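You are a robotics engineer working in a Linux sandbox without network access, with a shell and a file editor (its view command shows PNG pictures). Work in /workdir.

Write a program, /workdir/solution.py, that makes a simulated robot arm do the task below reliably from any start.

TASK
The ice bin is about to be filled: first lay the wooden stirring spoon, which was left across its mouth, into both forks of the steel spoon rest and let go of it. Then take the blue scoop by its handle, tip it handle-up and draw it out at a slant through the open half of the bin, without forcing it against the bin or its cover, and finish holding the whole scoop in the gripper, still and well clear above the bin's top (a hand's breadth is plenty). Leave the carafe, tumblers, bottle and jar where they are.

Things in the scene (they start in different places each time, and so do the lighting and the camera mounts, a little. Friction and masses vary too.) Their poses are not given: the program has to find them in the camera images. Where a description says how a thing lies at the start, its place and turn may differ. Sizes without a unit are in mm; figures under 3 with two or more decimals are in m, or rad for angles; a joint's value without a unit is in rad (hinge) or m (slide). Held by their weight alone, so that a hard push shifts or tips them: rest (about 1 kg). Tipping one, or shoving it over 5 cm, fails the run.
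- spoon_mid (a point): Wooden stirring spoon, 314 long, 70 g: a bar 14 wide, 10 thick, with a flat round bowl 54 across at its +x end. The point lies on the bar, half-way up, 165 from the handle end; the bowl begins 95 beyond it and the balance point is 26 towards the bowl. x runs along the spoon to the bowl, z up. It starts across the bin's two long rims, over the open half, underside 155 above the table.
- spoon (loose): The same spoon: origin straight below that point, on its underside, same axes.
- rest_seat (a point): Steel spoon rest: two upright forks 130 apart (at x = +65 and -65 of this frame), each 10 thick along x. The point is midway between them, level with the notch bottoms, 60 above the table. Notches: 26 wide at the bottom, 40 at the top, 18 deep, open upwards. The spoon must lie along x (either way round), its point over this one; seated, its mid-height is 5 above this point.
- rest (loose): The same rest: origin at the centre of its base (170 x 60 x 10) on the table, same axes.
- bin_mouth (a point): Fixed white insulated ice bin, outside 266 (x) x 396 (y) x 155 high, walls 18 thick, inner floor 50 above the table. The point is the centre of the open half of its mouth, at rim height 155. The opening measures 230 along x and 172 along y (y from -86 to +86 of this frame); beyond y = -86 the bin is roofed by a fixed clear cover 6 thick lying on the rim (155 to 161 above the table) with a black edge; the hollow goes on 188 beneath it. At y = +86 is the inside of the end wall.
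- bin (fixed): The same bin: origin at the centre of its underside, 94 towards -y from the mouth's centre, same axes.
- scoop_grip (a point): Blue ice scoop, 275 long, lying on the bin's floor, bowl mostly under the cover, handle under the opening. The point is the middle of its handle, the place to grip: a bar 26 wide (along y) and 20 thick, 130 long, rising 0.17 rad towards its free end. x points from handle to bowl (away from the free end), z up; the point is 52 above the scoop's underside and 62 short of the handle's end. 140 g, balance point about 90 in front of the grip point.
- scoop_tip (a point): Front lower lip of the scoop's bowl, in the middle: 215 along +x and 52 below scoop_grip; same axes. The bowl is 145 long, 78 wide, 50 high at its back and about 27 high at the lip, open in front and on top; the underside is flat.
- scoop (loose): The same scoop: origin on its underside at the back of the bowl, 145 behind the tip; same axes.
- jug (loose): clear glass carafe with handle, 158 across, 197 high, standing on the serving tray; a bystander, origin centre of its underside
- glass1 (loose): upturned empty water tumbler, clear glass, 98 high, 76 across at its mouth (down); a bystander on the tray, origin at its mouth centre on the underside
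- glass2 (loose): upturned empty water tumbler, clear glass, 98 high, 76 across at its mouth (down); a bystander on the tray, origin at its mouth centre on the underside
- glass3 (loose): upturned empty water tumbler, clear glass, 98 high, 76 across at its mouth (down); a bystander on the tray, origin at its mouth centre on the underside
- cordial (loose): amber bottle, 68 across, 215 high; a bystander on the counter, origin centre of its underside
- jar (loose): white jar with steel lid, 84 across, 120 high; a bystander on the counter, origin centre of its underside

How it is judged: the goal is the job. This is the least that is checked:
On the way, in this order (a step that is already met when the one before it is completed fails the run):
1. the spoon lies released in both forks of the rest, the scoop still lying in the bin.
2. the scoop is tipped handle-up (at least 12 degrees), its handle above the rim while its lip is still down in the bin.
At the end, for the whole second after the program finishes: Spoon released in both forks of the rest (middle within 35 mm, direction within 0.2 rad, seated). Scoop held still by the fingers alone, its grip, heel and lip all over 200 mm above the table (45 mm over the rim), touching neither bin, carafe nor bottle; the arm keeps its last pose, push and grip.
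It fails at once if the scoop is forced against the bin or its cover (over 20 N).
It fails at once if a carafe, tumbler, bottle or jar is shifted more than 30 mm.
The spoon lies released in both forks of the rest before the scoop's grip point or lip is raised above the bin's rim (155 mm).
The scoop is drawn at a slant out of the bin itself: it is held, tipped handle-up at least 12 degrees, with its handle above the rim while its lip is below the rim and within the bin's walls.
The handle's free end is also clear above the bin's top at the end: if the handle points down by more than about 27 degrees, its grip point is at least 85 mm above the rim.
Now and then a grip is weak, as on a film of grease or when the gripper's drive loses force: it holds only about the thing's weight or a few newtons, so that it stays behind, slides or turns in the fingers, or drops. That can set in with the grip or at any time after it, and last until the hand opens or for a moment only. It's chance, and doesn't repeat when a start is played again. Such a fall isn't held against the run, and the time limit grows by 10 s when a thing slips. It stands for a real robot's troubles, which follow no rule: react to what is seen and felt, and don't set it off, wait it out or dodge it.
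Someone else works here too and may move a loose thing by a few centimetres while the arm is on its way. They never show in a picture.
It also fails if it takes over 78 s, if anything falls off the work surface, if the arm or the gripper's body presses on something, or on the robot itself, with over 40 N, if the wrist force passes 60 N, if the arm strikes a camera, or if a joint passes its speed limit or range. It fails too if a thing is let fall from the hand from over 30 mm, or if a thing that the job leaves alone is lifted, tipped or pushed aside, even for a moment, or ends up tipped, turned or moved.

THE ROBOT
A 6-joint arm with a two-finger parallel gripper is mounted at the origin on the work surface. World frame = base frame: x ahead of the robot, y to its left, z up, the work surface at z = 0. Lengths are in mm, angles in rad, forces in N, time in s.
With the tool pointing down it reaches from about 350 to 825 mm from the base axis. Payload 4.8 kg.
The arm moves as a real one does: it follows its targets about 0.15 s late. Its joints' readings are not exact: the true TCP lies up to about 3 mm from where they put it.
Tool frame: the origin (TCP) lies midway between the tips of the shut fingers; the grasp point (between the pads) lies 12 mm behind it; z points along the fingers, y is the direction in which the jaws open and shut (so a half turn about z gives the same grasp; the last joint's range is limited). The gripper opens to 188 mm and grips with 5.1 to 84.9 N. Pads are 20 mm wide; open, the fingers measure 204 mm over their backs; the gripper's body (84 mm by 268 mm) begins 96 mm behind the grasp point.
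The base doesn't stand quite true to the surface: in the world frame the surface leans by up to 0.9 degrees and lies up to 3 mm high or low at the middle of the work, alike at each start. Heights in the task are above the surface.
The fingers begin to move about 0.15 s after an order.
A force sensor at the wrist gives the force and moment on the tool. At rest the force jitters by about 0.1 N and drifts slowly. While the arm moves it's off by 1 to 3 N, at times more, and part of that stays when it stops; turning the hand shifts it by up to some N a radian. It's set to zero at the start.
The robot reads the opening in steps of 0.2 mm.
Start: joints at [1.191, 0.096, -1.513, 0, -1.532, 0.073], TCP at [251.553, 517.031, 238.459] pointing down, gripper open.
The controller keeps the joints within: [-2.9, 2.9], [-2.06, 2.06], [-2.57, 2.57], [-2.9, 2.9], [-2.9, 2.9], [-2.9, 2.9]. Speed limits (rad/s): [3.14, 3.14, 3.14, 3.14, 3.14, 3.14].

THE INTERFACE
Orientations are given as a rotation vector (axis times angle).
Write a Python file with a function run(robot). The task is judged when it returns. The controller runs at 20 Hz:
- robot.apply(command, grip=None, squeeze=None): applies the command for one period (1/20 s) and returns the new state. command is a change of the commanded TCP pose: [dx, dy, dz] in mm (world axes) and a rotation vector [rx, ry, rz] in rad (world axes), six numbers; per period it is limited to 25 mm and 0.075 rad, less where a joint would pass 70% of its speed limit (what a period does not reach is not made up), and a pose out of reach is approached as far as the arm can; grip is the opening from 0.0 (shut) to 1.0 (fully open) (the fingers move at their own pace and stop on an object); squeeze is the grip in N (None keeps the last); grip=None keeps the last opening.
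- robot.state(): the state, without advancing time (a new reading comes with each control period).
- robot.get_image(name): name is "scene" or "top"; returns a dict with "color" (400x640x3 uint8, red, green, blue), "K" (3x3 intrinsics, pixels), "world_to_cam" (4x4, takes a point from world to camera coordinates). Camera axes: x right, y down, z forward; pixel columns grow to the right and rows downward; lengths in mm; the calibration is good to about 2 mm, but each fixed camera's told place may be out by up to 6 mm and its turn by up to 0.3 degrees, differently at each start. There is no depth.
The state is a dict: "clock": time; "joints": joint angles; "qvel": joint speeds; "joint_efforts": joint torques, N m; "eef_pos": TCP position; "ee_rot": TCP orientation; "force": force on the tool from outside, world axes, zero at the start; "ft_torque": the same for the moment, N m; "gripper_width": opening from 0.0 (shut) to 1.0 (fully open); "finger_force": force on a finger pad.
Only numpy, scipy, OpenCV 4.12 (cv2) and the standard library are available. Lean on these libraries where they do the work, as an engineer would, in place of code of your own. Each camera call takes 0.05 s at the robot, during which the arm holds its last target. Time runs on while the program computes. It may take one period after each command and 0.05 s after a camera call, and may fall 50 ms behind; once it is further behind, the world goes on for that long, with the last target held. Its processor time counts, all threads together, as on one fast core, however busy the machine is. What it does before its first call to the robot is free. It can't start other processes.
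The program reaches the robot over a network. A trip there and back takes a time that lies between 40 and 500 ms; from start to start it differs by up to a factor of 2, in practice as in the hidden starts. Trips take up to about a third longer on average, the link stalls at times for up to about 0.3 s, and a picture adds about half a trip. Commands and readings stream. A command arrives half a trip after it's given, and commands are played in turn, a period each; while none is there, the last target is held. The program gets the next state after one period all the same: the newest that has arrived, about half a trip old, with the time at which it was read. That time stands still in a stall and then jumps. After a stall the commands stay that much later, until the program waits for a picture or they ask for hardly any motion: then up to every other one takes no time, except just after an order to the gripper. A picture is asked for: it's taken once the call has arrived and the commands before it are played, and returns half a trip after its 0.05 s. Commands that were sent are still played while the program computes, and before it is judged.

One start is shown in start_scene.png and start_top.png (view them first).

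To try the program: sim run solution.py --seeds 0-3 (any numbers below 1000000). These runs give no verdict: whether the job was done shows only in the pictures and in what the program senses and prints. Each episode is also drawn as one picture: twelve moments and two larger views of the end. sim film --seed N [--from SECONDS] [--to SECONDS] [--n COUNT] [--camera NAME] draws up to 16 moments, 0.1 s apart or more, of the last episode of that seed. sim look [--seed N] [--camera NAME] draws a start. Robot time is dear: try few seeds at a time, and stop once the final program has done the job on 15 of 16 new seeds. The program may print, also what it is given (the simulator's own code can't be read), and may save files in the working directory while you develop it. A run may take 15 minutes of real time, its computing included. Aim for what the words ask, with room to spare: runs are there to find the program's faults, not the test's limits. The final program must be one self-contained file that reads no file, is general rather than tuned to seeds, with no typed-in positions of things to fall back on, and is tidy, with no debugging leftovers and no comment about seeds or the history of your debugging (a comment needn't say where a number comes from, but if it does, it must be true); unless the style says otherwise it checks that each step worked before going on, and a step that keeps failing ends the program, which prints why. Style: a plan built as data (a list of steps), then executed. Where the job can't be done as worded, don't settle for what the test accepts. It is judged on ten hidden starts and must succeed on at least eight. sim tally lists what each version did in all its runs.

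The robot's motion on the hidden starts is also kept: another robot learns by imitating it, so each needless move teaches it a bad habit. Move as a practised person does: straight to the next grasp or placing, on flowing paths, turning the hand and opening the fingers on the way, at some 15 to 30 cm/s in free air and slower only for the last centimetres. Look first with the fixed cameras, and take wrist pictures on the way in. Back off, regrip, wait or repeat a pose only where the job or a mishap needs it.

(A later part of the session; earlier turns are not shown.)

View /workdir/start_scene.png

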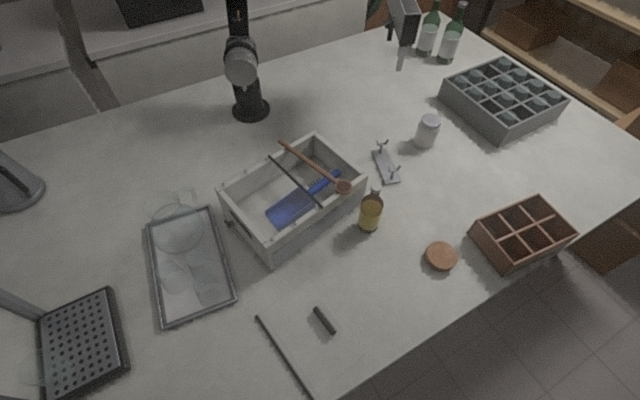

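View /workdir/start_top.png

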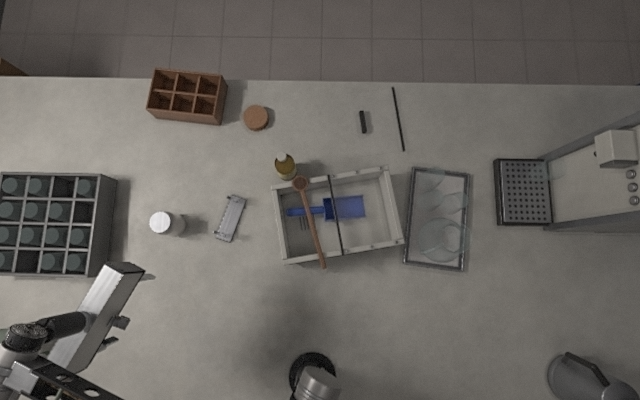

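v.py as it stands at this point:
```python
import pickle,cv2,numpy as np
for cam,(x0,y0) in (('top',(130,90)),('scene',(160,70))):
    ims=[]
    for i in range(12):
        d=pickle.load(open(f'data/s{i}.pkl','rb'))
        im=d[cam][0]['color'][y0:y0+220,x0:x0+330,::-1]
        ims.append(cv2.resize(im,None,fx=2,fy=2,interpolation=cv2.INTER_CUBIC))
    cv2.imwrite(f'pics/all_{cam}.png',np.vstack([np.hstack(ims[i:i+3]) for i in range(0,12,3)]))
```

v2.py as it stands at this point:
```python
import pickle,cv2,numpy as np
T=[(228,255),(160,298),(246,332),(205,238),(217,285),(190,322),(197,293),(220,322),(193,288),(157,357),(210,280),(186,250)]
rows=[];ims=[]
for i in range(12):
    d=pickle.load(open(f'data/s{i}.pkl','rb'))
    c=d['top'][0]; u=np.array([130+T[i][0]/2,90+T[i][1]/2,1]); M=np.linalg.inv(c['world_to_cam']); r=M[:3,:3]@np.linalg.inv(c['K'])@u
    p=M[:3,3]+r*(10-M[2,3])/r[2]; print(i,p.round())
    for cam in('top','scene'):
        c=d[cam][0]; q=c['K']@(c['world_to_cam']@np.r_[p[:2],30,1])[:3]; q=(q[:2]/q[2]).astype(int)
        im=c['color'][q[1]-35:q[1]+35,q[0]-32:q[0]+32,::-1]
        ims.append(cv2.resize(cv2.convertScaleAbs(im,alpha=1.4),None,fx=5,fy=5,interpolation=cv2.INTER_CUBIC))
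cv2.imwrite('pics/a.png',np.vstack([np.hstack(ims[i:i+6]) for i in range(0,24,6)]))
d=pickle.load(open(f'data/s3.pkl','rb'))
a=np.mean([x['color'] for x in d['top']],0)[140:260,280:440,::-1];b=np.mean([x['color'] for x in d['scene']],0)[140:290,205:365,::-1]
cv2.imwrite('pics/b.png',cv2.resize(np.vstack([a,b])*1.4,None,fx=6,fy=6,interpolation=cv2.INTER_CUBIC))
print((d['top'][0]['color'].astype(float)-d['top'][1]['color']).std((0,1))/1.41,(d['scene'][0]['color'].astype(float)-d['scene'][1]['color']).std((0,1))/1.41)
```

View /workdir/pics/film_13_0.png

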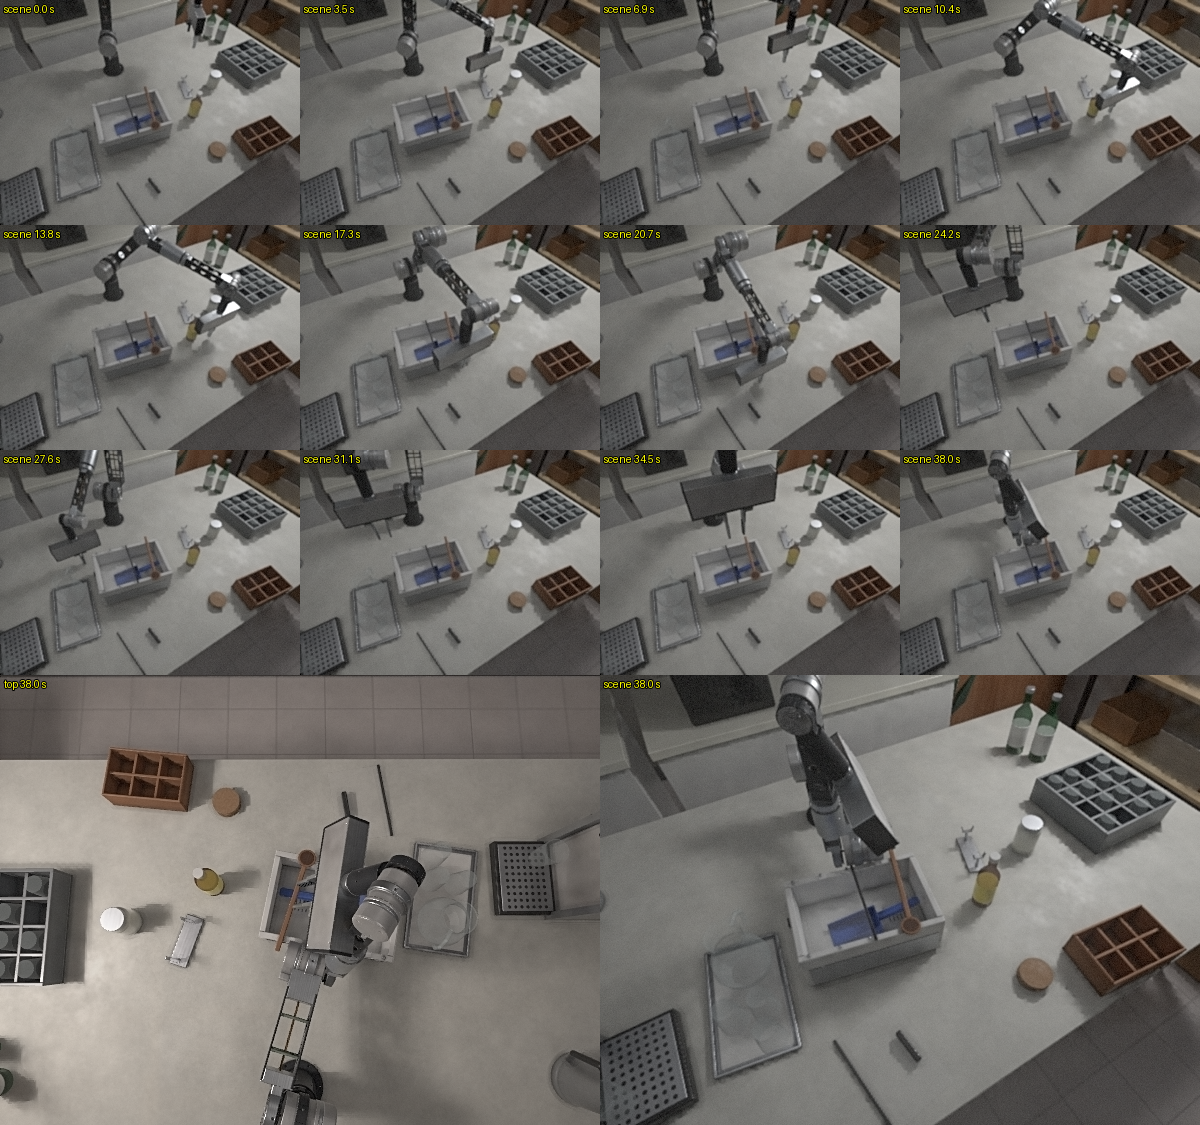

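```bash
cd /workdir; cat > p1.py <<'E'
"""Lay the stirring spoon in its rest, then draw the ice scoop out of the bin.

Lengths are in mm, angles in rad, forces in N. Poses are 4x4 matrices in the
table frame, which is the world frame levelled to the work surface. Things are
found by matching the outlines of simple models to edges in both cameras.
The job itself is the list PLAN at the end of the file.
"""
import itertools
from collections import namedtuple

import cv2
import numpy as np
from scipy.ndimage import gaussian_filter1d
from scipy.optimize import differential_evolution
from scipy.spatial.transform import Rotation, Slerp

cv2.setNumThreads(1)


# ------------------------------------------------------------------ geometry

def pose(x=0.0, y=0.0, z=0.0, yaw=0.0, pitch=0.0, roll=0.0):
    """A positive pitch lowers the +x end."""
    return frame([x, y, z], Rotation.from_euler("ZYX", [yaw, pitch, roll]))


def frame(position, rotation):
    result = np.eye(4)
    result[:3, :3] = rotation.as_matrix()
    result[:3, 3] = position
    return result


def transform(at, points):
    return np.asarray(points, float) @ at[:3, :3].T + at[:3, 3]


def relative(base, at):
    return np.linalg.solve(base, at)


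def raised(at, height):
    return pose(z=height) @ at


def yaw_of(at):
    return np.arctan2(at[1, 0], at[0, 0])


def pitch_of(at):
    return -np.arcsin(np.clip(at[2, 0], -1, 1))


def difference(start, end):
    """Shift and rotation vector that lead from one pose to another."""
    turn = Rotation.from_matrix(end[:3, :3] @ start[:3, :3].T)
    return end[:3, 3] - start[:3, 3], turn.as_rotvec()


Box = namedtuple("Box", "at half")


def box(at, xs, ys, zs):
    spans = np.array([xs, ys, zs], float)
    centred = at.copy()
    centred[:3, 3] = transform(at, spans.mean(axis=1))
    return Box(centred, np.ptp(spans, axis=1) / 2)


def in_box_frame(solid, points):
    return (points - solid.at[:3, 3]) @ solid.at[:3, :3]


def gap(solids, points):
    """Least signed distance from the boxes to the points."""
    least = np.inf
    for solid in solids:
        excess = np.abs(in_box_frame(solid, points)) - solid.half
        outside = np.linalg.norm(np.maximum(excess, 0), axis=1)
        least = min(least, (outside + np.minimum(excess.max(axis=1), 0)).min())
    return least


def hidden(solids, points, eye):
    """Which of the points lie behind one of the boxes, seen from the eye."""
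    result = np.zeros(len(points), bool)
    for solid in solids:
        start = in_box_frame(solid, points)
        ray = in_box_frame(solid, eye) - start + 1e-9
        low, high = (-solid.half - start) / ray, (solid.half - start) / ray
        enter, leave = np.minimum(low, high).max(axis=1), np.maximum(low, high).min(axis=1)
        result |= (enter < leave) & (leave > 0.005)
    return result


def corners(xs, ys, zs):
    return np.array(list(itertools.product(xs, ys, zs)), float)


def rings(*levels, x=0.0):
    """Points on circles about an upright axis, each given as (radius, height)."""
    angles = np.linspace(0, 2 * np.pi, 16, endpoint=False)
    return np.array([[x + r * np.cos(a), r * np.sin(a), z] for r, z in levels for a in angles])


# -------------------------------------------------------------------- models

# The work surface in the world frame, measured by touching it with the fingers.
TABLE = pose(z=-0.76, roll=-0.0076)

RIM, COVER_TOP, BIN_FLOOR = 155.0, 161.0, 50.0
COVER_EDGE, END_WALL, SIDE_WALL, WALL = 8.0, 180.0, 115.0, 18.0  # in the bin's frame
SEAT, FORK_TOP = 60.0, 78.0
SPOON_BALANCE, SPOON_WIDTH = 26.0, 14.0
SCOOP_GRIP, SCOOP_LIP = np.array([-70.0, 0, 52]), np.array([145.0, 0, 0])
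HANDLE_RISE, HANDLE_WIDTH = 0.17, 26.0

# A model is a list of convex parts and the image channel in which it stands out.
Model = namedtuple("Model", "name channel parts")

BIN = Model("bin", "grey", [
    corners((-133, -115), (-198, 198), [RIM]), corners((115, 133), (-198, 198), [RIM]),
    corners((-133, 133), (-198, -180), [RIM]), corners((-133, 133), (180, 198), [RIM]),
    corners((-133, 133), (COVER_EDGE - 6, COVER_EDGE), (RIM, COVER_TOP))])
REST = Model("rest", "grey", [corners((-85, 85), (-30, 30), (6, 10))] + [
    np.vstack([corners((x - 5, x + 5), (13 * side, 19 * side), [SEAT]),
               corners((x - 5, x + 5), (20 * side, 26 * side), [FORK_TOP])])
    for x in (-65, 65) for side in (-1, 1)])
SPOON = Model("spoon", "wood", [
    corners((-165, 100), (-7, 7), (1, 9)), rings((27, 1), (27, 9), x=122)])
SCOOP = Model("scoop", "blue", [
    np.vstack([corners([0], (-39, 39), (0, 50)), corners([145], (-39, 39), (0, 27))]),
    transform(pose(*SCOOP_GRIP, pitch=HANDLE_RISE), corners((-62, 72), (-13, 13), (-8, 8)))])
BOTTLE = Model("bottle", "amber", [rings((34, 10), (34, 135), (14, 180))])
JAR = Model("jar", "grey", [rings((42, 0), (42, 120))])


def bin_solids(at):
    """The four walls and the cover's black edge."""
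    return [box(at, (-133, -115), (-198, 198), (0, RIM)), box(at, (115, 133), (-198, 198), (0, RIM)),
            box(at, (-133, 133), (-198, -180), (0, RIM)), box(at, (-133, 133), (180, 198), (0, RIM)),
            box(at, (-133, 133), (COVER_EDGE - 9, COVER_EDGE + 3), (RIM, COVER_TOP))]


# -------------------------------------------------------------------- vision

EDGE_CONTRAST = {"grey": 0.03, "wood": 0.015, "blue": 0.025, "amber": 0.03}  # per pixel

Match = namedtuple("Match", "at quality support")


class View:
    """One camera picture with its calibration."""

    def __init__(self, image, correction):
        self.colour = image["color"]
        self.intrinsics = np.asarray(image["K"], float)
        self.extrinsics = np.asarray(image["world_to_cam"], float) @ TABLE
        self.channels, self.gradients = {}, {}
        self.correct(correction)

    def correct(self, correction):
        self.extrinsics = self.extrinsics @ correction
        self.matrix = self.intrinsics @ self.extrinsics[:3]
        self.eye = np.linalg.inv(self.extrinsics)[:3, 3]

    def project(self, points):
        scaled = points @ self.matrix[:, :3].T + self.matrix[:, 3]
        return scaled[..., :2] / scaled[..., 2:]

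    def channel(self, name):
        """Log brightness, or the share of one hue after balancing the white."""
        if not self.channels:
            white = np.median(self.colour[100:300:8, 160:480:8], axis=(0, 1))
            gain = np.diag(white.mean() / white)
            red, green, blue = cv2.split(cv2.transform(self.colour.astype(np.float32), gain))
            total = red + green + blue + 30
            self.channels = {"grey": cv2.log(total), "wood": (red - green) / total,
                             "blue": np.minimum((blue - red) / total, 0.16),
                             "amber": np.minimum((red - blue) / total, 0.2)}
        return self.channels[name]

    def gradient(self, name):
        if name not in self.gradients:
            self.gradients[name] = cv2.merge(slopes(self.channel(name)))
        return self.gradients[name]


def slopes(image):
    return [cv2.Sobel(image, cv2.CV_32F, 1 - axis, axis, scale=1 / 8) for axis in (0, 1)]


def sample(image, pixels):
    return cv2.remap(image, pixels.astype(np.float32), None, cv2.INTER_LINEAR)


def outline(model, at, view, solids=()):
    """Points on the model's visible silhouette and their outward normals in the picture."""
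    points, normals, owners, hulls = [], [], [], []
    for index, part in enumerate(model.parts):
        vertices = transform(at, part)
        pixels = view.project(vertices)
        first = cv2.convexHull(pixels.astype(np.float32), returnPoints=False).ravel()
        ring = np.append(first, first[0])
        sides = np.diff(pixels[ring], axis=0)
        lengths = np.hypot(*sides.T) + 1e-9
        outward = sides[:, ::-1] * [1, -1] / lengths[:, None]
        ends = np.cumsum(lengths)
        stations = np.arange(0.75, ends[-1], 1.5)
        side = np.searchsorted(ends, stations)
        left = ((ends[side] - stations) / lengths[side])[:, None]
        points.append(vertices[ring[side]] * left + vertices[ring[side + 1]] * (1 - left))
        normals.append(outward[side])
        owners.append(np.full(len(side), index))
        hulls.append((outward, (outward * pixels[first]).sum(axis=1)))
    points, normals, owners = np.vstack(points), np.vstack(normals), np.concatenate(owners)
    beside = view.project(points) + 0.5 * normals
    keep = ~hidden(solids, points, view.eye)
    for index, (outward, offsets) in enumerate(hulls):
        keep &= (owners == index) | (beside @ outward.T > offsets).any(axis=1)
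    return points[keep], normals[keep]


def search(model, views, around, span, turns, solids=(), count=3):
    """Slide and turn the outline in a level plane about a pose; return the best few poses."""
    cell = 4.0
    body = transform(around, np.vstack(model.parts))
    radius = int(np.linalg.norm(body - around[:3, 3], axis=1).max() / cell) + 8
    half = np.ceil(np.broadcast_to(span, 2) / cell).astype(int)
    origin = around[:2, 3] - (half + radius) * cell
    plane = np.array([[cell, 0, origin[0]], [0, cell, origin[1]],
                      [0, 0, transform(around, model.parts[0])[:, 2].mean()], [0, 0, 1]])
    poses = [pose(*around[:3, 3], yaw=turn) @ pose(*-around[:3, 3]) @ around for turn in turns]
    scores = np.zeros((len(poses), *(2 * half[::-1] + 1)), np.float32)
    for view in views:
        to_picture = view.matrix @ plane
        to_plane = np.linalg.inv(to_picture)
        level = cv2.warpPerspective(view.channel(model.channel), to_picture, 2 * (half + radius) + 1,
                                    flags=cv2.INTER_LINEAR | cv2.WARP_INVERSE_MAP,
                                    borderMode=cv2.BORDER_REPLICATE)
        dx, dy = slopes(level)
        field = cv2.GaussianBlur(edge_directions(dx, dy, EDGE_CONTRAST[model.channel]), (3, 3), 0.6)
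        for score, at in zip(scores, poses):
            points, normals = outline(model, at, view, solids)
            if len(points) == 0:
                continue
            pixels = view.project(points)
            here, ahead = cv2.perspectiveTransform(
                np.array([pixels, pixels + normals[:, ::-1] * [1, -1]]), to_plane)
            column, row = np.clip(np.rint(here - half).astype(int), 0, 2 * radius).T
            along = ahead - here
            template = np.zeros((2 * radius + 1, 2 * radius + 1, 2), np.float32)
            template[row, column] = edge_directions(along[:, 1], -along[:, 0], 1e-6)
            score += cv2.matchTemplate(field, template, cv2.TM_CCORR)
    best, which, found = scores.max(axis=0), scores.argmax(axis=0), []
    for _ in range(count):
        peak = cv2.minMaxLoc(best)[3]
        found.append(pose(*(peak - half) * cell) @ poses[which[peak[::-1]]])
        cv2.circle(best, peak, 4, -1e6, cv2.FILLED)
    return found


def edge_directions(dx, dy, contrast):
    """Gradient directions with the angle doubled, so that their sign does not count."""
    strength = dx * dx + dy * dy + contrast ** 2
    return np.stack([(dx * dx - dy * dy) / strength, 2 * dx * dy / strength], axis=-1)


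def nearest_edges(model, view, points, normals, window):
    """How far along each normal the picture's edge lies, in pixels, and how clear it is (0 to 1)."""
    steps = np.linspace(-window, window, 25)
    probes = view.project(points)[:, None] + steps[:, None] * normals[:, None]
    slope = sample(view.gradient(model.channel), probes) / EDGE_CONTRAST[model.channel]
    across = -(slope * normals[:, None]).sum(axis=2)
    along = (slope * (normals[:, None, ::-1] * [1, -1])).sum(axis=2)
    if model.channel == "grey":
        across = np.abs(across)
    strength = np.maximum(across - np.abs(along), 0)
    weight = (strength * np.exp(-(steps / window) ** 2)) ** 4 + 1e-12
    weight *= np.abs(steps - steps[weight.argmax(axis=1), None]) < 1.1
    weight /= weight.sum(axis=1, keepdims=True)
    return weight @ steps, np.clip(2 * (weight * strength).sum(axis=1) - 0.6, 0, 1)


def refine(model, views, at, solids=(), freedom=(1, 1, 0, 0, 0, 1), windows=(3, 2.5, 2, 2)):
    """Pull the outline onto the edges by robust Gauss-Newton steps.

    freedom switches the shifts along and the turns about the model's own axes. The
    match's support counts outline points on an edge, its quality is their share.
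    """
    scale = np.array([1, 1, 1, 0.01, 0.01, 0.01]) * freedom
    nudges = [frame(step[:3], Rotation.from_rotvec(step[3:])) for step in np.diag(scale)]
    for window in windows:
        rows = []
        for view in views:
            points, normals = outline(model, at, view, solids)
            if len(points) == 0:
                continue
            local = transform(np.linalg.inv(at), points)
            moved = view.project(np.array([transform(at @ nudge, local) for nudge in nudges]))
            jacobian = ((moved - view.project(points)) * normals).sum(axis=2).T
            rows.append(np.column_stack([jacobian, *nearest_edges(model, view, points, normals, window)]))
        if not rows:
            return Match(at, 0.0, 0.0)
        rows = np.vstack(rows)
        jacobian, offset, clarity = rows[:, :6], rows[:, 6], rows[:, 7]
        weighted = jacobian.T * clarity / (1 + (3 * offset / window) ** 2)
        step = np.linalg.solve(weighted @ jacobian + 0.02 * np.eye(6), weighted @ offset)
        at = at @ frame((step * scale)[:3], Rotation.from_rotvec((step * scale)[3:]))
    on_edge = clarity * (np.abs(offset - jacobian @ step) < 1)
    return Match(at, on_edge.mean(), on_edge.sum())


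def best_match(model, views, guesses, solids=(), **options):
    matches = [refine(model, views, guess, solids, **options) for guess in guesses]
    return max(matches, key=lambda match: match.quality * match.support)


def blob_on_plane(view, channel, height):
    """Where the pixels of a hue meet a level plane, for those that do so within reach."""
    mask = cv2.blur(view.channel(channel), (3, 3)) > 3 * EDGE_CONTRAST[channel]
    pixels = np.argwhere(mask)[:, ::-1]
    to_plane = np.linalg.inv(view.matrix @ [[1, 0, 0], [0, 1, 0], [0, 0, height], [0, 0, 1]])
    scaled = pixels @ to_plane[:, :2].T + to_plane[:, 2]
    points = scaled[:, :2] / scaled[:, 2:]
    return points[(np.abs(points - WORK_CENTRE) < WORK_SPAN).all(axis=1)]


WORK_CENTRE, WORK_SPAN = (550, 0), (300, 560)  # the part of the surface that is searched
E
cat > t1.py <<'E'
from p1 import *
import pickle,time
np.set_printoptions(precision=2,suppress=True,linewidth=200)
def S(m): return f"({m.at[0,3]:.1f} {m.at[1,3]:.1f} {m.at[2,3]:.1f} y{yaw_of(m.at):.3f} p{pitch_of(m.at):.3f} q{m.quality:.2f} n{m.support:.0f})"
def draw(views,items,k=3):
    out=[]
    for v,(x0,y0) in zip(views,((130,90),(160,70))):
        im=cv2.resize(cv2.convertScaleAbs(v.colour[y0:y0+220,x0:x0+330,::-1],alpha=1.3),None,fx=k,fy=k,interpolation=cv2.INTER_CUBIC)
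        for m,at,so in items:
            p,n=outline(m,at,v,so)
            for q in v.project(p): cv2.circle(im,tuple(np.rint(((q-[x0,y0]+.5)*k-.5)*16).astype(int)),8,(0,255,0),-1,shift=4)
        out.append(im)
    return np.hstack(out)
if __name__=='__main__':
  ims=[]
  for i in range(12):
    d=pickle.load(open(f'data/s{i}.pkl','rb')); t=[time.process_time()]
    V=[View(d[c][0],np.eye(4)) for c in('top','scene')]
    b=blob_on_plane(V[0],'blue',80); c=np.median(b,0); ax=np.linalg.svd(b-b.mean(0),full_matrices=False)[2][0]
    if (((b-b.mean(0))@ax)**3).sum()>0: ax=-ax
    yw=np.arctan2(ax[1],ax[0])
    B=best_match(BIN,V[:1],search(BIN,V[:1],pose(*c,yaw=yw+np.pi/2),90,np.arange(-.4,.41,.04)))
    B2=best_match(BIN,V[1:],search(BIN,V[1:],B.at,24,[0]))
    print(i,'bin',S(B),S(B2))
    sh,tu=difference(B.at,B2.at); bn=pose(*(B.at[:3,3]+.4*sh),yaw=yaw_of(B.at)+.4*tu[2])
    for v,m in zip(V,(B,B2)): v.correct(m.at@np.linalg.inv(bn))
    so=bin_solids(bn);t.append(time.process_time())
    sp=best_match(SPOON,V,search(SPOON,V,bn@pose(y=94,z=RIM),80,np.arange(-.4,.41,.05)));t.append(time.process_time())
    sc=best_match(SCOOP,V,search(SCOOP,V,pose(*c,50,yw),80,np.arange(-.2,.21,.05),so),so);t.append(time.process_time())
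    re=best_match(REST,V,search(REST,V[:1],pose(*WORK_CENTRE),WORK_SPAN,np.arange(-1.57,1.57,.1),count=5),so);t.append(time.process_time())
    bo=best_match(BOTTLE,V,[search(BOTTLE,V,g,50,[0],count=1)[0] for g in search(BOTTLE,V,pose(*WORK_CENTRE),WORK_SPAN,[0],count=4)],so);t.append(time.process_time())
    ja=best_match(JAR,V,[g for x in (400,700) for y in (-450,-150,150,450) for g in search(JAR,V,pose(x,y),150,[0],count=1)],so);t.append(time.process_time())
    for M,m in ((SPOON,sp),(SCOOP,sc),(REST,re),(BOTTLE,bo),(JAR,ja)):
        print('   ',M.name,S(m),'inbin',relative(bn,m.at)[:2,3].round(),round(yaw_of(relative(bn,m.at)),2),'d',refine(M,V[1:],m.at,so).at[:2,3]-refine(M,V[:1],m.at,so).at[:2,3],S(refine(M,V,m.at,so,(1,1,1,0,1,1))))
    print('    t',np.diff(t))
    ims.append(draw(V,[(BIN,bn,()),(SPOON,sp.at,so),(SCOOP,sc.at,so),(REST,re.at,so),(BOTTLE,bo.at,so),(JAR,ja.at,so)]))
  cv2.imwrite('pics/a.png',np.vstack([ims[0],ims[3],ims[11]]))
E
OMP_NUM_THREADS=1 OPENBLAS_NUM_THREADS=1 python3 t1.py
```

View /workdir/pics/a.png

```text
0 bin (543.1 -45.6 0.0 y0.179 p-0.000 q0.82 n512) (547.2 -54.8 0.0 y0.181 p-0.000 q0.78 n488)
    spoon (529.6 15.8 155.0 y0.190 p-0.000 q0.92 n251) inbin [-3. 67.] 0.01 d [0.16 0.21] (529.2 15.9 155.0 y0.191 p-0.002 q0.91 n250)
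    scoop (527.0 -18.6 50.0 y-1.407 p-0.000 q0.69 n184) inbin [-12.  33.] -1.59 d [ 2.31 -1.19] (525.8 -18.1 46.4 y-1.413 p0.016 q0.70 n186)
    rest (542.1 262.9 0.0 y-0.044 p-0.000 q0.75 n132) inbin [ 53. 308.] -0.22 d [ 3.03 -0.58] (542.6 263.7 -1.6 y-0.035 p0.032 q0.87 n155)
    bottle (542.0 445.4 0.0 y0.066 p-0.000 q0.78 n103) inbin [ 86. 487.] -0.11 d [ 5.59 -0.36] (540.5 448.5 -8.5 y0.062 p0.007 q0.84 n110)
    jar (731.9 166.2 0.0 y0.156 p-0.000 q0.64 n90) inbin [223. 179.] -0.02 d [ 8.41 -0.72] (734.3 168.8 -8.7 y0.198 p-0.064 q0.81 n113)
    t [0.14 0.08 0.05 0.19 0.05 0.07]
1 bin (558.4 -107.3 0.0 y-0.196 p-0.000 q0.87 n555) (546.6 -105.6 0.0 y-0.195 p-0.000 q0.85 n530)
    spoon (577.1 7.2 155.0 y-0.314 p-0.000 q0.86 n230) inbin [  1. 116.] -0.12 d [-0.01 -0.12] (575.8 7.5 155.4 y-0.315 p0.010 q0.84 n227)
    scoop (583.3 -74.0 50.0 y-1.707 p-0.000 q0.74 n182) inbin [23. 38.] -1.51 d [-0.61 -2.2 ] (583.3 -73.9 49.6 y-1.713 p0.027 q0.74 n184)
    rest (458.1 363.8 0.0 y-0.356 p-0.000 q0.82 n161) inbin [-185.  443.] -0.16 d [-2.63 -0.1 ] (458.2 362.2 4.0 y-0.348 p0.015 q0.77 n153)
    bottle (661.3 277.7 0.0 y0.102 p-0.000 q0.64 n83) inbin [ 31. 398.] 0.3 d [1.77 2.33] (661.0 278.7 -6.7 y0.106 p0.004 q0.64 n82)
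    jar (521.6 558.8 0.0 y0.010 p-0.000 q0.78 n112) inbin [-161.  646.] 0.21 d [-1.16  8.21] (518.6 560.1 -0.4 y-0.020 p0.024 q0.73 n106)
    t [0.12 0.08 0.05 0.18 0.04 0.07]
2 bin (534.9 -105.8 0.0 y-0.163 p-0.000 q0.85 n525) (528.4 -101.7 0.0 y-0.160 p-0.000 q0.85 n521)
    spoon (542.6 -4.1 155.0 y-0.252 p-0.000 q0.83 n217) inbin [ -6. 100.] -0.09 d [-0.53 -0.95] (542.6 -4.0 152.4 y-0.253 p-0.018 q0.85 n220)
    scoop (544.6 -71.3 50.0 y-1.820 p-0.000 q0.69 n189) inbin [ 7. 34.] -1.66 d [-1.    0.23] (545.5 -68.2 50.2 y-1.819 p0.031 q0.67 n183)
    rest (394.2 211.6 0.0 y0.124 p-0.000 q0.92 n164) inbin [-187.  289.] 0.29 d [2.25 1.57] (394.0 211.5 0.2 y0.126 p0.012 q0.91 n162)
    bottle (667.7 177.4 0.0 y0.125 p-0.000 q0.72 n89) inbin [ 88. 300.] 0.29 d [ 1.36 -0.58] (665.6 178.2 -5.7 y0.204 p0.020 q0.79 n98)
    jar (479.2 533.4 0.0 y0.041 p-0.000 q0.67 n95) inbin [-155.  621.] 0.2 d [ 3.77 -0.56] (476.4 535.5 -5.5 y0.097 p0.006 q0.67 n94)
    t [0.12 0.07 0.05 0.17 0.04 0.07]
3 bin (572.5 -125.9 0.0 y-0.042 p-0.000 q0.87 n537) (573.5 -121.7 0.0 y-0.042 p-0.000 q0.84 n538)
    spoon (581.4 -43.8 155.0 y-0.052 p-0.000 q0.84 n226) inbin [ 5. 81.] -0.01 d [ 0.34 -0.58] (580.6 -44.1 153.0 y-0.058 p-0.007 q0.85 n230)
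    scoop (572.2 -101.4 50.0 y-1.654 p-0.000 q0.67 n178) inbin [-2. 23.] -1.61 d [-0.87  2.94] (572.4 -98.1 49.8 y-1.654 p0.031 q0.67 n179)
    rest (541.3 323.3 0.0 y0.166 p-0.000 q0.69 n140) inbin [-50. 446.] 0.21 d [ 1.55 -3.09] (540.2 324.4 -3.4 y0.175 p-0.021 q0.75 n151)
    bottle (773.6 119.4 0.0 y0.042 p-0.000 q0.78 n100) inbin [190. 252.] 0.08 d [ 1.77 -2.3 ] (772.0 120.3 -5.9 y0.100 p0.011 q0.82 n103)
    jar (541.0 476.7 0.0 y0.083 p-0.000 q0.78 n109) inbin [-57. 599.] 0.12 d [ 3.32 -4.59] (538.0 479.5 -6.4 y0.054 p0.013 q0.81 n113)
    t [0.12 0.07 0.05 0.18 0.05 0.07]
4 bin (570.8 -88.9 0.0 y-0.174 p-0.000 q0.87 n540) (570.1 -86.4 0.0 y-0.167 p-0.000 q0.74 n466)
    spoon (590.1 3.6 155.0 y-0.175 p-0.000 q0.74 n199) inbin [ 4. 94.] -0.0 d [ 2.42 -0.73] (589.4 3.7 153.7 y-0.173 p0.017 q0.74 n198)
    scoop (583.0 -61.6 50.0 y-1.796 p-0.000 q0.65 n179) inbin [ 8. 28.] -1.62 d [-1.46 -1.36] (583.3 -59.6 50.4 y-1.802 p0.018 q0.64 n178)
    rest (485.3 -303.3 0.0 y-0.155 p-0.000 q0.61 n75) inbin [ -47. -227.] 0.02 d [11.66  0.  ] (483.7 -306.5 -8.9 y-0.121 p-0.062 q0.60 n76)
    bottle (751.7 189.9 0.0 y0.029 p-0.000 q0.65 n84) inbin [131. 305.] 0.2 d [3.69 0.84] (751.2 190.9 -7.9 y0.011 p0.010 q0.69 n88)
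    jar (565.3 -12.6 0.0 y-0.004 p-0.000 q0.55 n68) inbin [-18.  73.] 0.17 d [2.   2.13] (575.3 -15.1 2.2 y0.008 p-0.094 q0.57 n65)
    t [0.12 0.08 0.05 0.18 0.04 0.07]
5 bin (565.4 -65.0 0.0 y-0.092 p-0.000 q0.82 n514) (566.8 -67.2 0.0 y-0.086 p-0.000 q0.78 n490)
    spoon (565.1 55.1 155.0 y-0.144 p-0.000 q0.83 n221) inbin [-12. 120.] -0.06 d [-0.77  0.93] (564.9 54.4 156.7 y-0.147 p0.003 q0.82 n219)
    scoop (536.6 -32.9 50.0 y-1.751 p-0.000 q0.77 n209) inbin [-32.  30.] -1.66 d [-2.02 -0.13] (536.9 -32.5 51.5 y-1.758 p0.024 q0.77 n210)
    rest (410.0 318.7 0.0 y0.340 p-0.000 q0.87 n176) inbin [-190.  369.] 0.43 d [ 3.16 -0.25] (409.2 319.7 -2.7 y0.344 p0.012 q0.86 n171)
    bottle (541.6 420.5 0.0 y0.105 p-0.000 q0.77 n101) inbin [-68. 482.] 0.19 d [-0.36  1.37] (540.7 421.1 -2.1 y0.088 p0.009 q0.77 n101)
    jar (595.2 -371.7 0.0 y-0.028 p-0.000 q0.50 n75) inbin [  56. -302.] 0.06 d [-0.27 -2.13] (598.5 -370.8 2.8 y-0.001 p-0.051 q0.50 n76)
    t [0.12 0.08 0.06 0.18 0.04 0.07]
6 bin (545.3 -104.1 0.0 y-0.047 p-0.000 q0.84 n529) (548.6 -102.3 0.0 y-0.045 p-0.000 q0.78 n489)
    spoon (552.9 -31.6 155.0 y0.043 p-0.000 q0.83 n225) inbin [ 3. 72.] 0.09 d [-0.83  0.48] (552.8 -31.9 156.0 y0.042 p-0.001 q0.82 n224)
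    scoop (584.0 -71.1 50.0 y-1.643 p-0.000 q0.53 n130) inbin [36. 34.] -1.6 d [-0.05  0.26] (583.7 -70.7 49.0 y-1.646 p0.021 q0.53 n129)
    rest (464.5 304.3 0.0 y0.287 p-0.000 q0.85 n170) inbin [-101.  404.] 0.33 d [0.47 0.22] (465.2 304.8 -0.8 y0.278 p-0.013 q0.83 n167)
    bottle (574.3 412.2 0.0 y0.075 p-0.000 q0.55 n71) inbin [  4. 516.] 0.12 d [1.4 2.9] (573.7 414.2 -8.8 y0.058 p0.005 q0.56 n72)
    jar (796.2 214.7 0.0 y0.039 p-0.000 q0.75 n108) inbin [235. 329.] 0.08 d [5.82 0.09] (796.3 217.1 -7.4 y0.045 p-0.031 q0.83 n118)
    t [0.12 0.07 0.05 0.18 0.04 0.07]
7 bin (552.2 -59.8 0.0 y-0.110 p-0.000 q0.87 n548) (550.4 -54.6 0.0 y-0.115 p-0.000 q0.83 n517)
    spoon (565.1 31.5 155.0 y-0.161 p-0.000 q0.89 n241) inbin [ 4. 90.] -0.05 d [1.04 0.19] (564.4 31.6 155.1 y-0.159 p0.011 q0.88 n239)
    scoop (541.7 -18.2 50.0 y-1.608 p-0.000 q0.73 n201) inbin [-14.  38.] -1.5 d [-2.15 -1.02] (542.0 -17.9 51.5 y-1.613 p0.027 q0.73 n202)
    rest (406.5 277.9 0.0 y0.062 p-0.000 q0.88 n175) inbin [-181.  317.] 0.17 d [0.71 2.3 ] (406.5 277.6 1.0 y0.065 p0.009 q0.85 n169)
    bottle (721.5 193.3 0.0 y0.043 p-0.000 q0.68 n88) inbin [141. 268.] 0.16 d [1.79 1.21] (721.1 193.8 -4.2 y0.038 p0.005 q0.71 n92)
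    jar (521.9 485.9 0.0 y0.084 p-0.000 q0.71 n101) inbin [-90. 537.] 0.2 d [3.22 1.51] (519.7 487.8 -5.1 y0.020 p0.011 q0.73 n104)
    t [0.12 0.07 0.05 0.18 0.04 0.07]
8 bin (533.4 -54.7 0.0 y0.114 p-0.000 q0.86 n543) (541.9 -53.5 0.0 y0.111 p-0.000 q0.87 n535)
    spoon (517.4 35.7 155.0 y0.059 p-0.000 q0.82 n219) inbin [-9. 92.] -0.05 d [-2.61 -0.64] (517.5 35.8 154.4 y0.055 p-0.018 q0.82 n218)
    scoop (559.8 -19.7 50.0 y-1.471 p-0.000 q0.65 n150) inbin [27. 32.] -1.58 d [-0.29 -0.06] (559.2 -18.5 49.5 y-1.479 p0.038 q0.63 n146)
    rest (491.0 75.0 0.0 y0.111 p-0.000 q0.55 n92) inbin [-31. 134.] -0.0 d [0.96 1.59] (491.1 74.6 1.7 y0.106 p-0.025 q0.50 n83)
    bottle (475.5 479.8 0.0 y0.082 p-0.000 q0.65 n87) inbin [ -1. 538.] -0.03 d [-3.27 -0.46] (474.8 478.8 3.6 y0.136 p0.009 q0.64 n85)
    jar (772.0 179.9 0.0 y0.121 p-0.000 q0.75 n107) inbin [260. 206.] 0.01 d [ 5.18 -4.16] (770.6 183.0 -8.8 y0.113 p-0.005 q0.83 n118)
    t [0.12 0.07 0.05 0.18 0.04 0.07]
9 bin (577.9 -105.2 0.0 y0.108 p-0.000 q0.88 n542) (568.5 -102.7 0.0 y0.112 p-0.000 q0.78 n506)
    spoon (553.2 -17.2 155.0 y0.006 p-0.000 q0.79 n215) inbin [-11.  89.] -0.1 d [ 0.24 -0.01] (552.6 -16.8 154.9 y0.007 p0.002 q0.80 n216)
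    scoop (585.8 -64.5 50.0 y-1.366 p-0.000 q0.65 n167) inbin [16. 38.] -1.48 d [-1.31  0.15] (585.6 -63.6 50.8 y-1.371 p0.030 q0.65 n166)
    rest (361.9 395.3 0.0 y0.318 p-0.000 q0.81 n163) inbin [-156.  520.] 0.21 d [ 4.09 -2.59] (360.5 397.4 -5.4 y0.325 p0.040 q0.85 n171)
    bottle (509.5 478.9 0.0 y0.087 p-0.000 q0.85 n112) inbin [ -0. 587.] -0.02 d [1.66 0.65] (508.6 480.4 -4.1 y0.082 p0.005 q0.87 n115)
    jar (661.0 -408.2 0.0 y0.011 p-0.000 q0.56 n87) inbin [  53. -312.] -0.1 d [6.08 1.27] (663.2 -408.2 -5.2 y-0.033 p-0.058 q0.59 n92)
    t [0.12 0.07 0.05 0.17 0.05 0.07]
10 bin (576.4 -114.3 0.0 y-0.144 p-0.000 q0.88 n540) (579.9 -107.4 0.0 y-0.141 p-0.000 q0.79 n516)
    spoon (591.2 4.8 155.0 y-0.183 p-0.000 q0.77 n206) inbin [ -3. 117.] -0.04 d [ 1.08 -0.59] (591.1 5.0 153.6 y-0.182 p-0.000 q0.77 n206)
    scoop (582.3 -87.9 50.0 y-1.632 p-0.000 q0.67 n182) inbin [ 1. 24.] -1.49 d [-0.41 -0.12] (582.5 -85.8 49.6 y-1.642 p0.028 q0.67 n184)
    rest (625.2 44.7 0.0 y-0.184 p-0.000 q0.62 n55) inbin [ 25. 161.] -0.04 d [4.85 0.6 ] (630.8 43.7 -1.1 y-0.183 p0.074 q0.63 n58)
    bottle (723.2 210.1 0.0 y0.030 p-0.000 q0.55 n70) inbin [ 98. 339.] 0.17 d [2.08 0.78] (723.3 210.9 -6.3 y-0.002 p0.004 q0.57 n72)
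    jar (523.8 548.0 0.0 y0.019 p-0.000 q0.67 n96) inbin [-147.  645.] 0.16 d [3.36 0.82] (521.3 549.3 -5.3 y0.043 p0.017 q0.74 n105)
    t [0.12 0.07 0.05 0.18 0.05 0.07]
11 bin (513.5 -89.8 0.0 y-0.189 p-0.000 q0.81 n503) (515.8 -93.9 0.0 y-0.186 p-0.000 q0.72 n446)
    spoon (537.3 4.0 155.0 y-0.187 p-0.000 q0.91 n241) inbin [ 5. 98.] 0.0 d [1.93 0.53] (537.2 3.8 155.0 y-0.185 p0.011 q0.90 n240)
    scoop (495.8 -50.1 50.0 y-1.833 p-0.000 q0.76 n209) inbin [-26.  37.] -1.65 d [-1.71  0.86] (496.9 -47.6 51.2 y-1.835 p0.025 q0.76 n209)
    rest (544.7 356.0 0.0 y0.263 p-0.000 q0.75 n155) inbin [-54. 445.] 0.45 d [-0.18 -2.92] (544.6 356.8 -2.3 y0.268 p-0.023 q0.75 n152)
    bottle (673.2 203.5 0.0 y0.058 p-0.000 q0.73 n91) inbin [101. 319.] 0.25 d [3.44 0.33] (670.8 204.8 -8.3 y0.128 p0.024 q0.84 n105)
    jar (479.1 516.5 0.0 y0.056 p-0.000 q0.66 n92) inbin [-148.  591.] 0.24 d [ 2.6 -2.9] (477.8 519.2 -6.1 y0.134 p-0.008 q0.75 n104)
    t [0.12 0.07 0.05 0.18 0.04 0.07]
```

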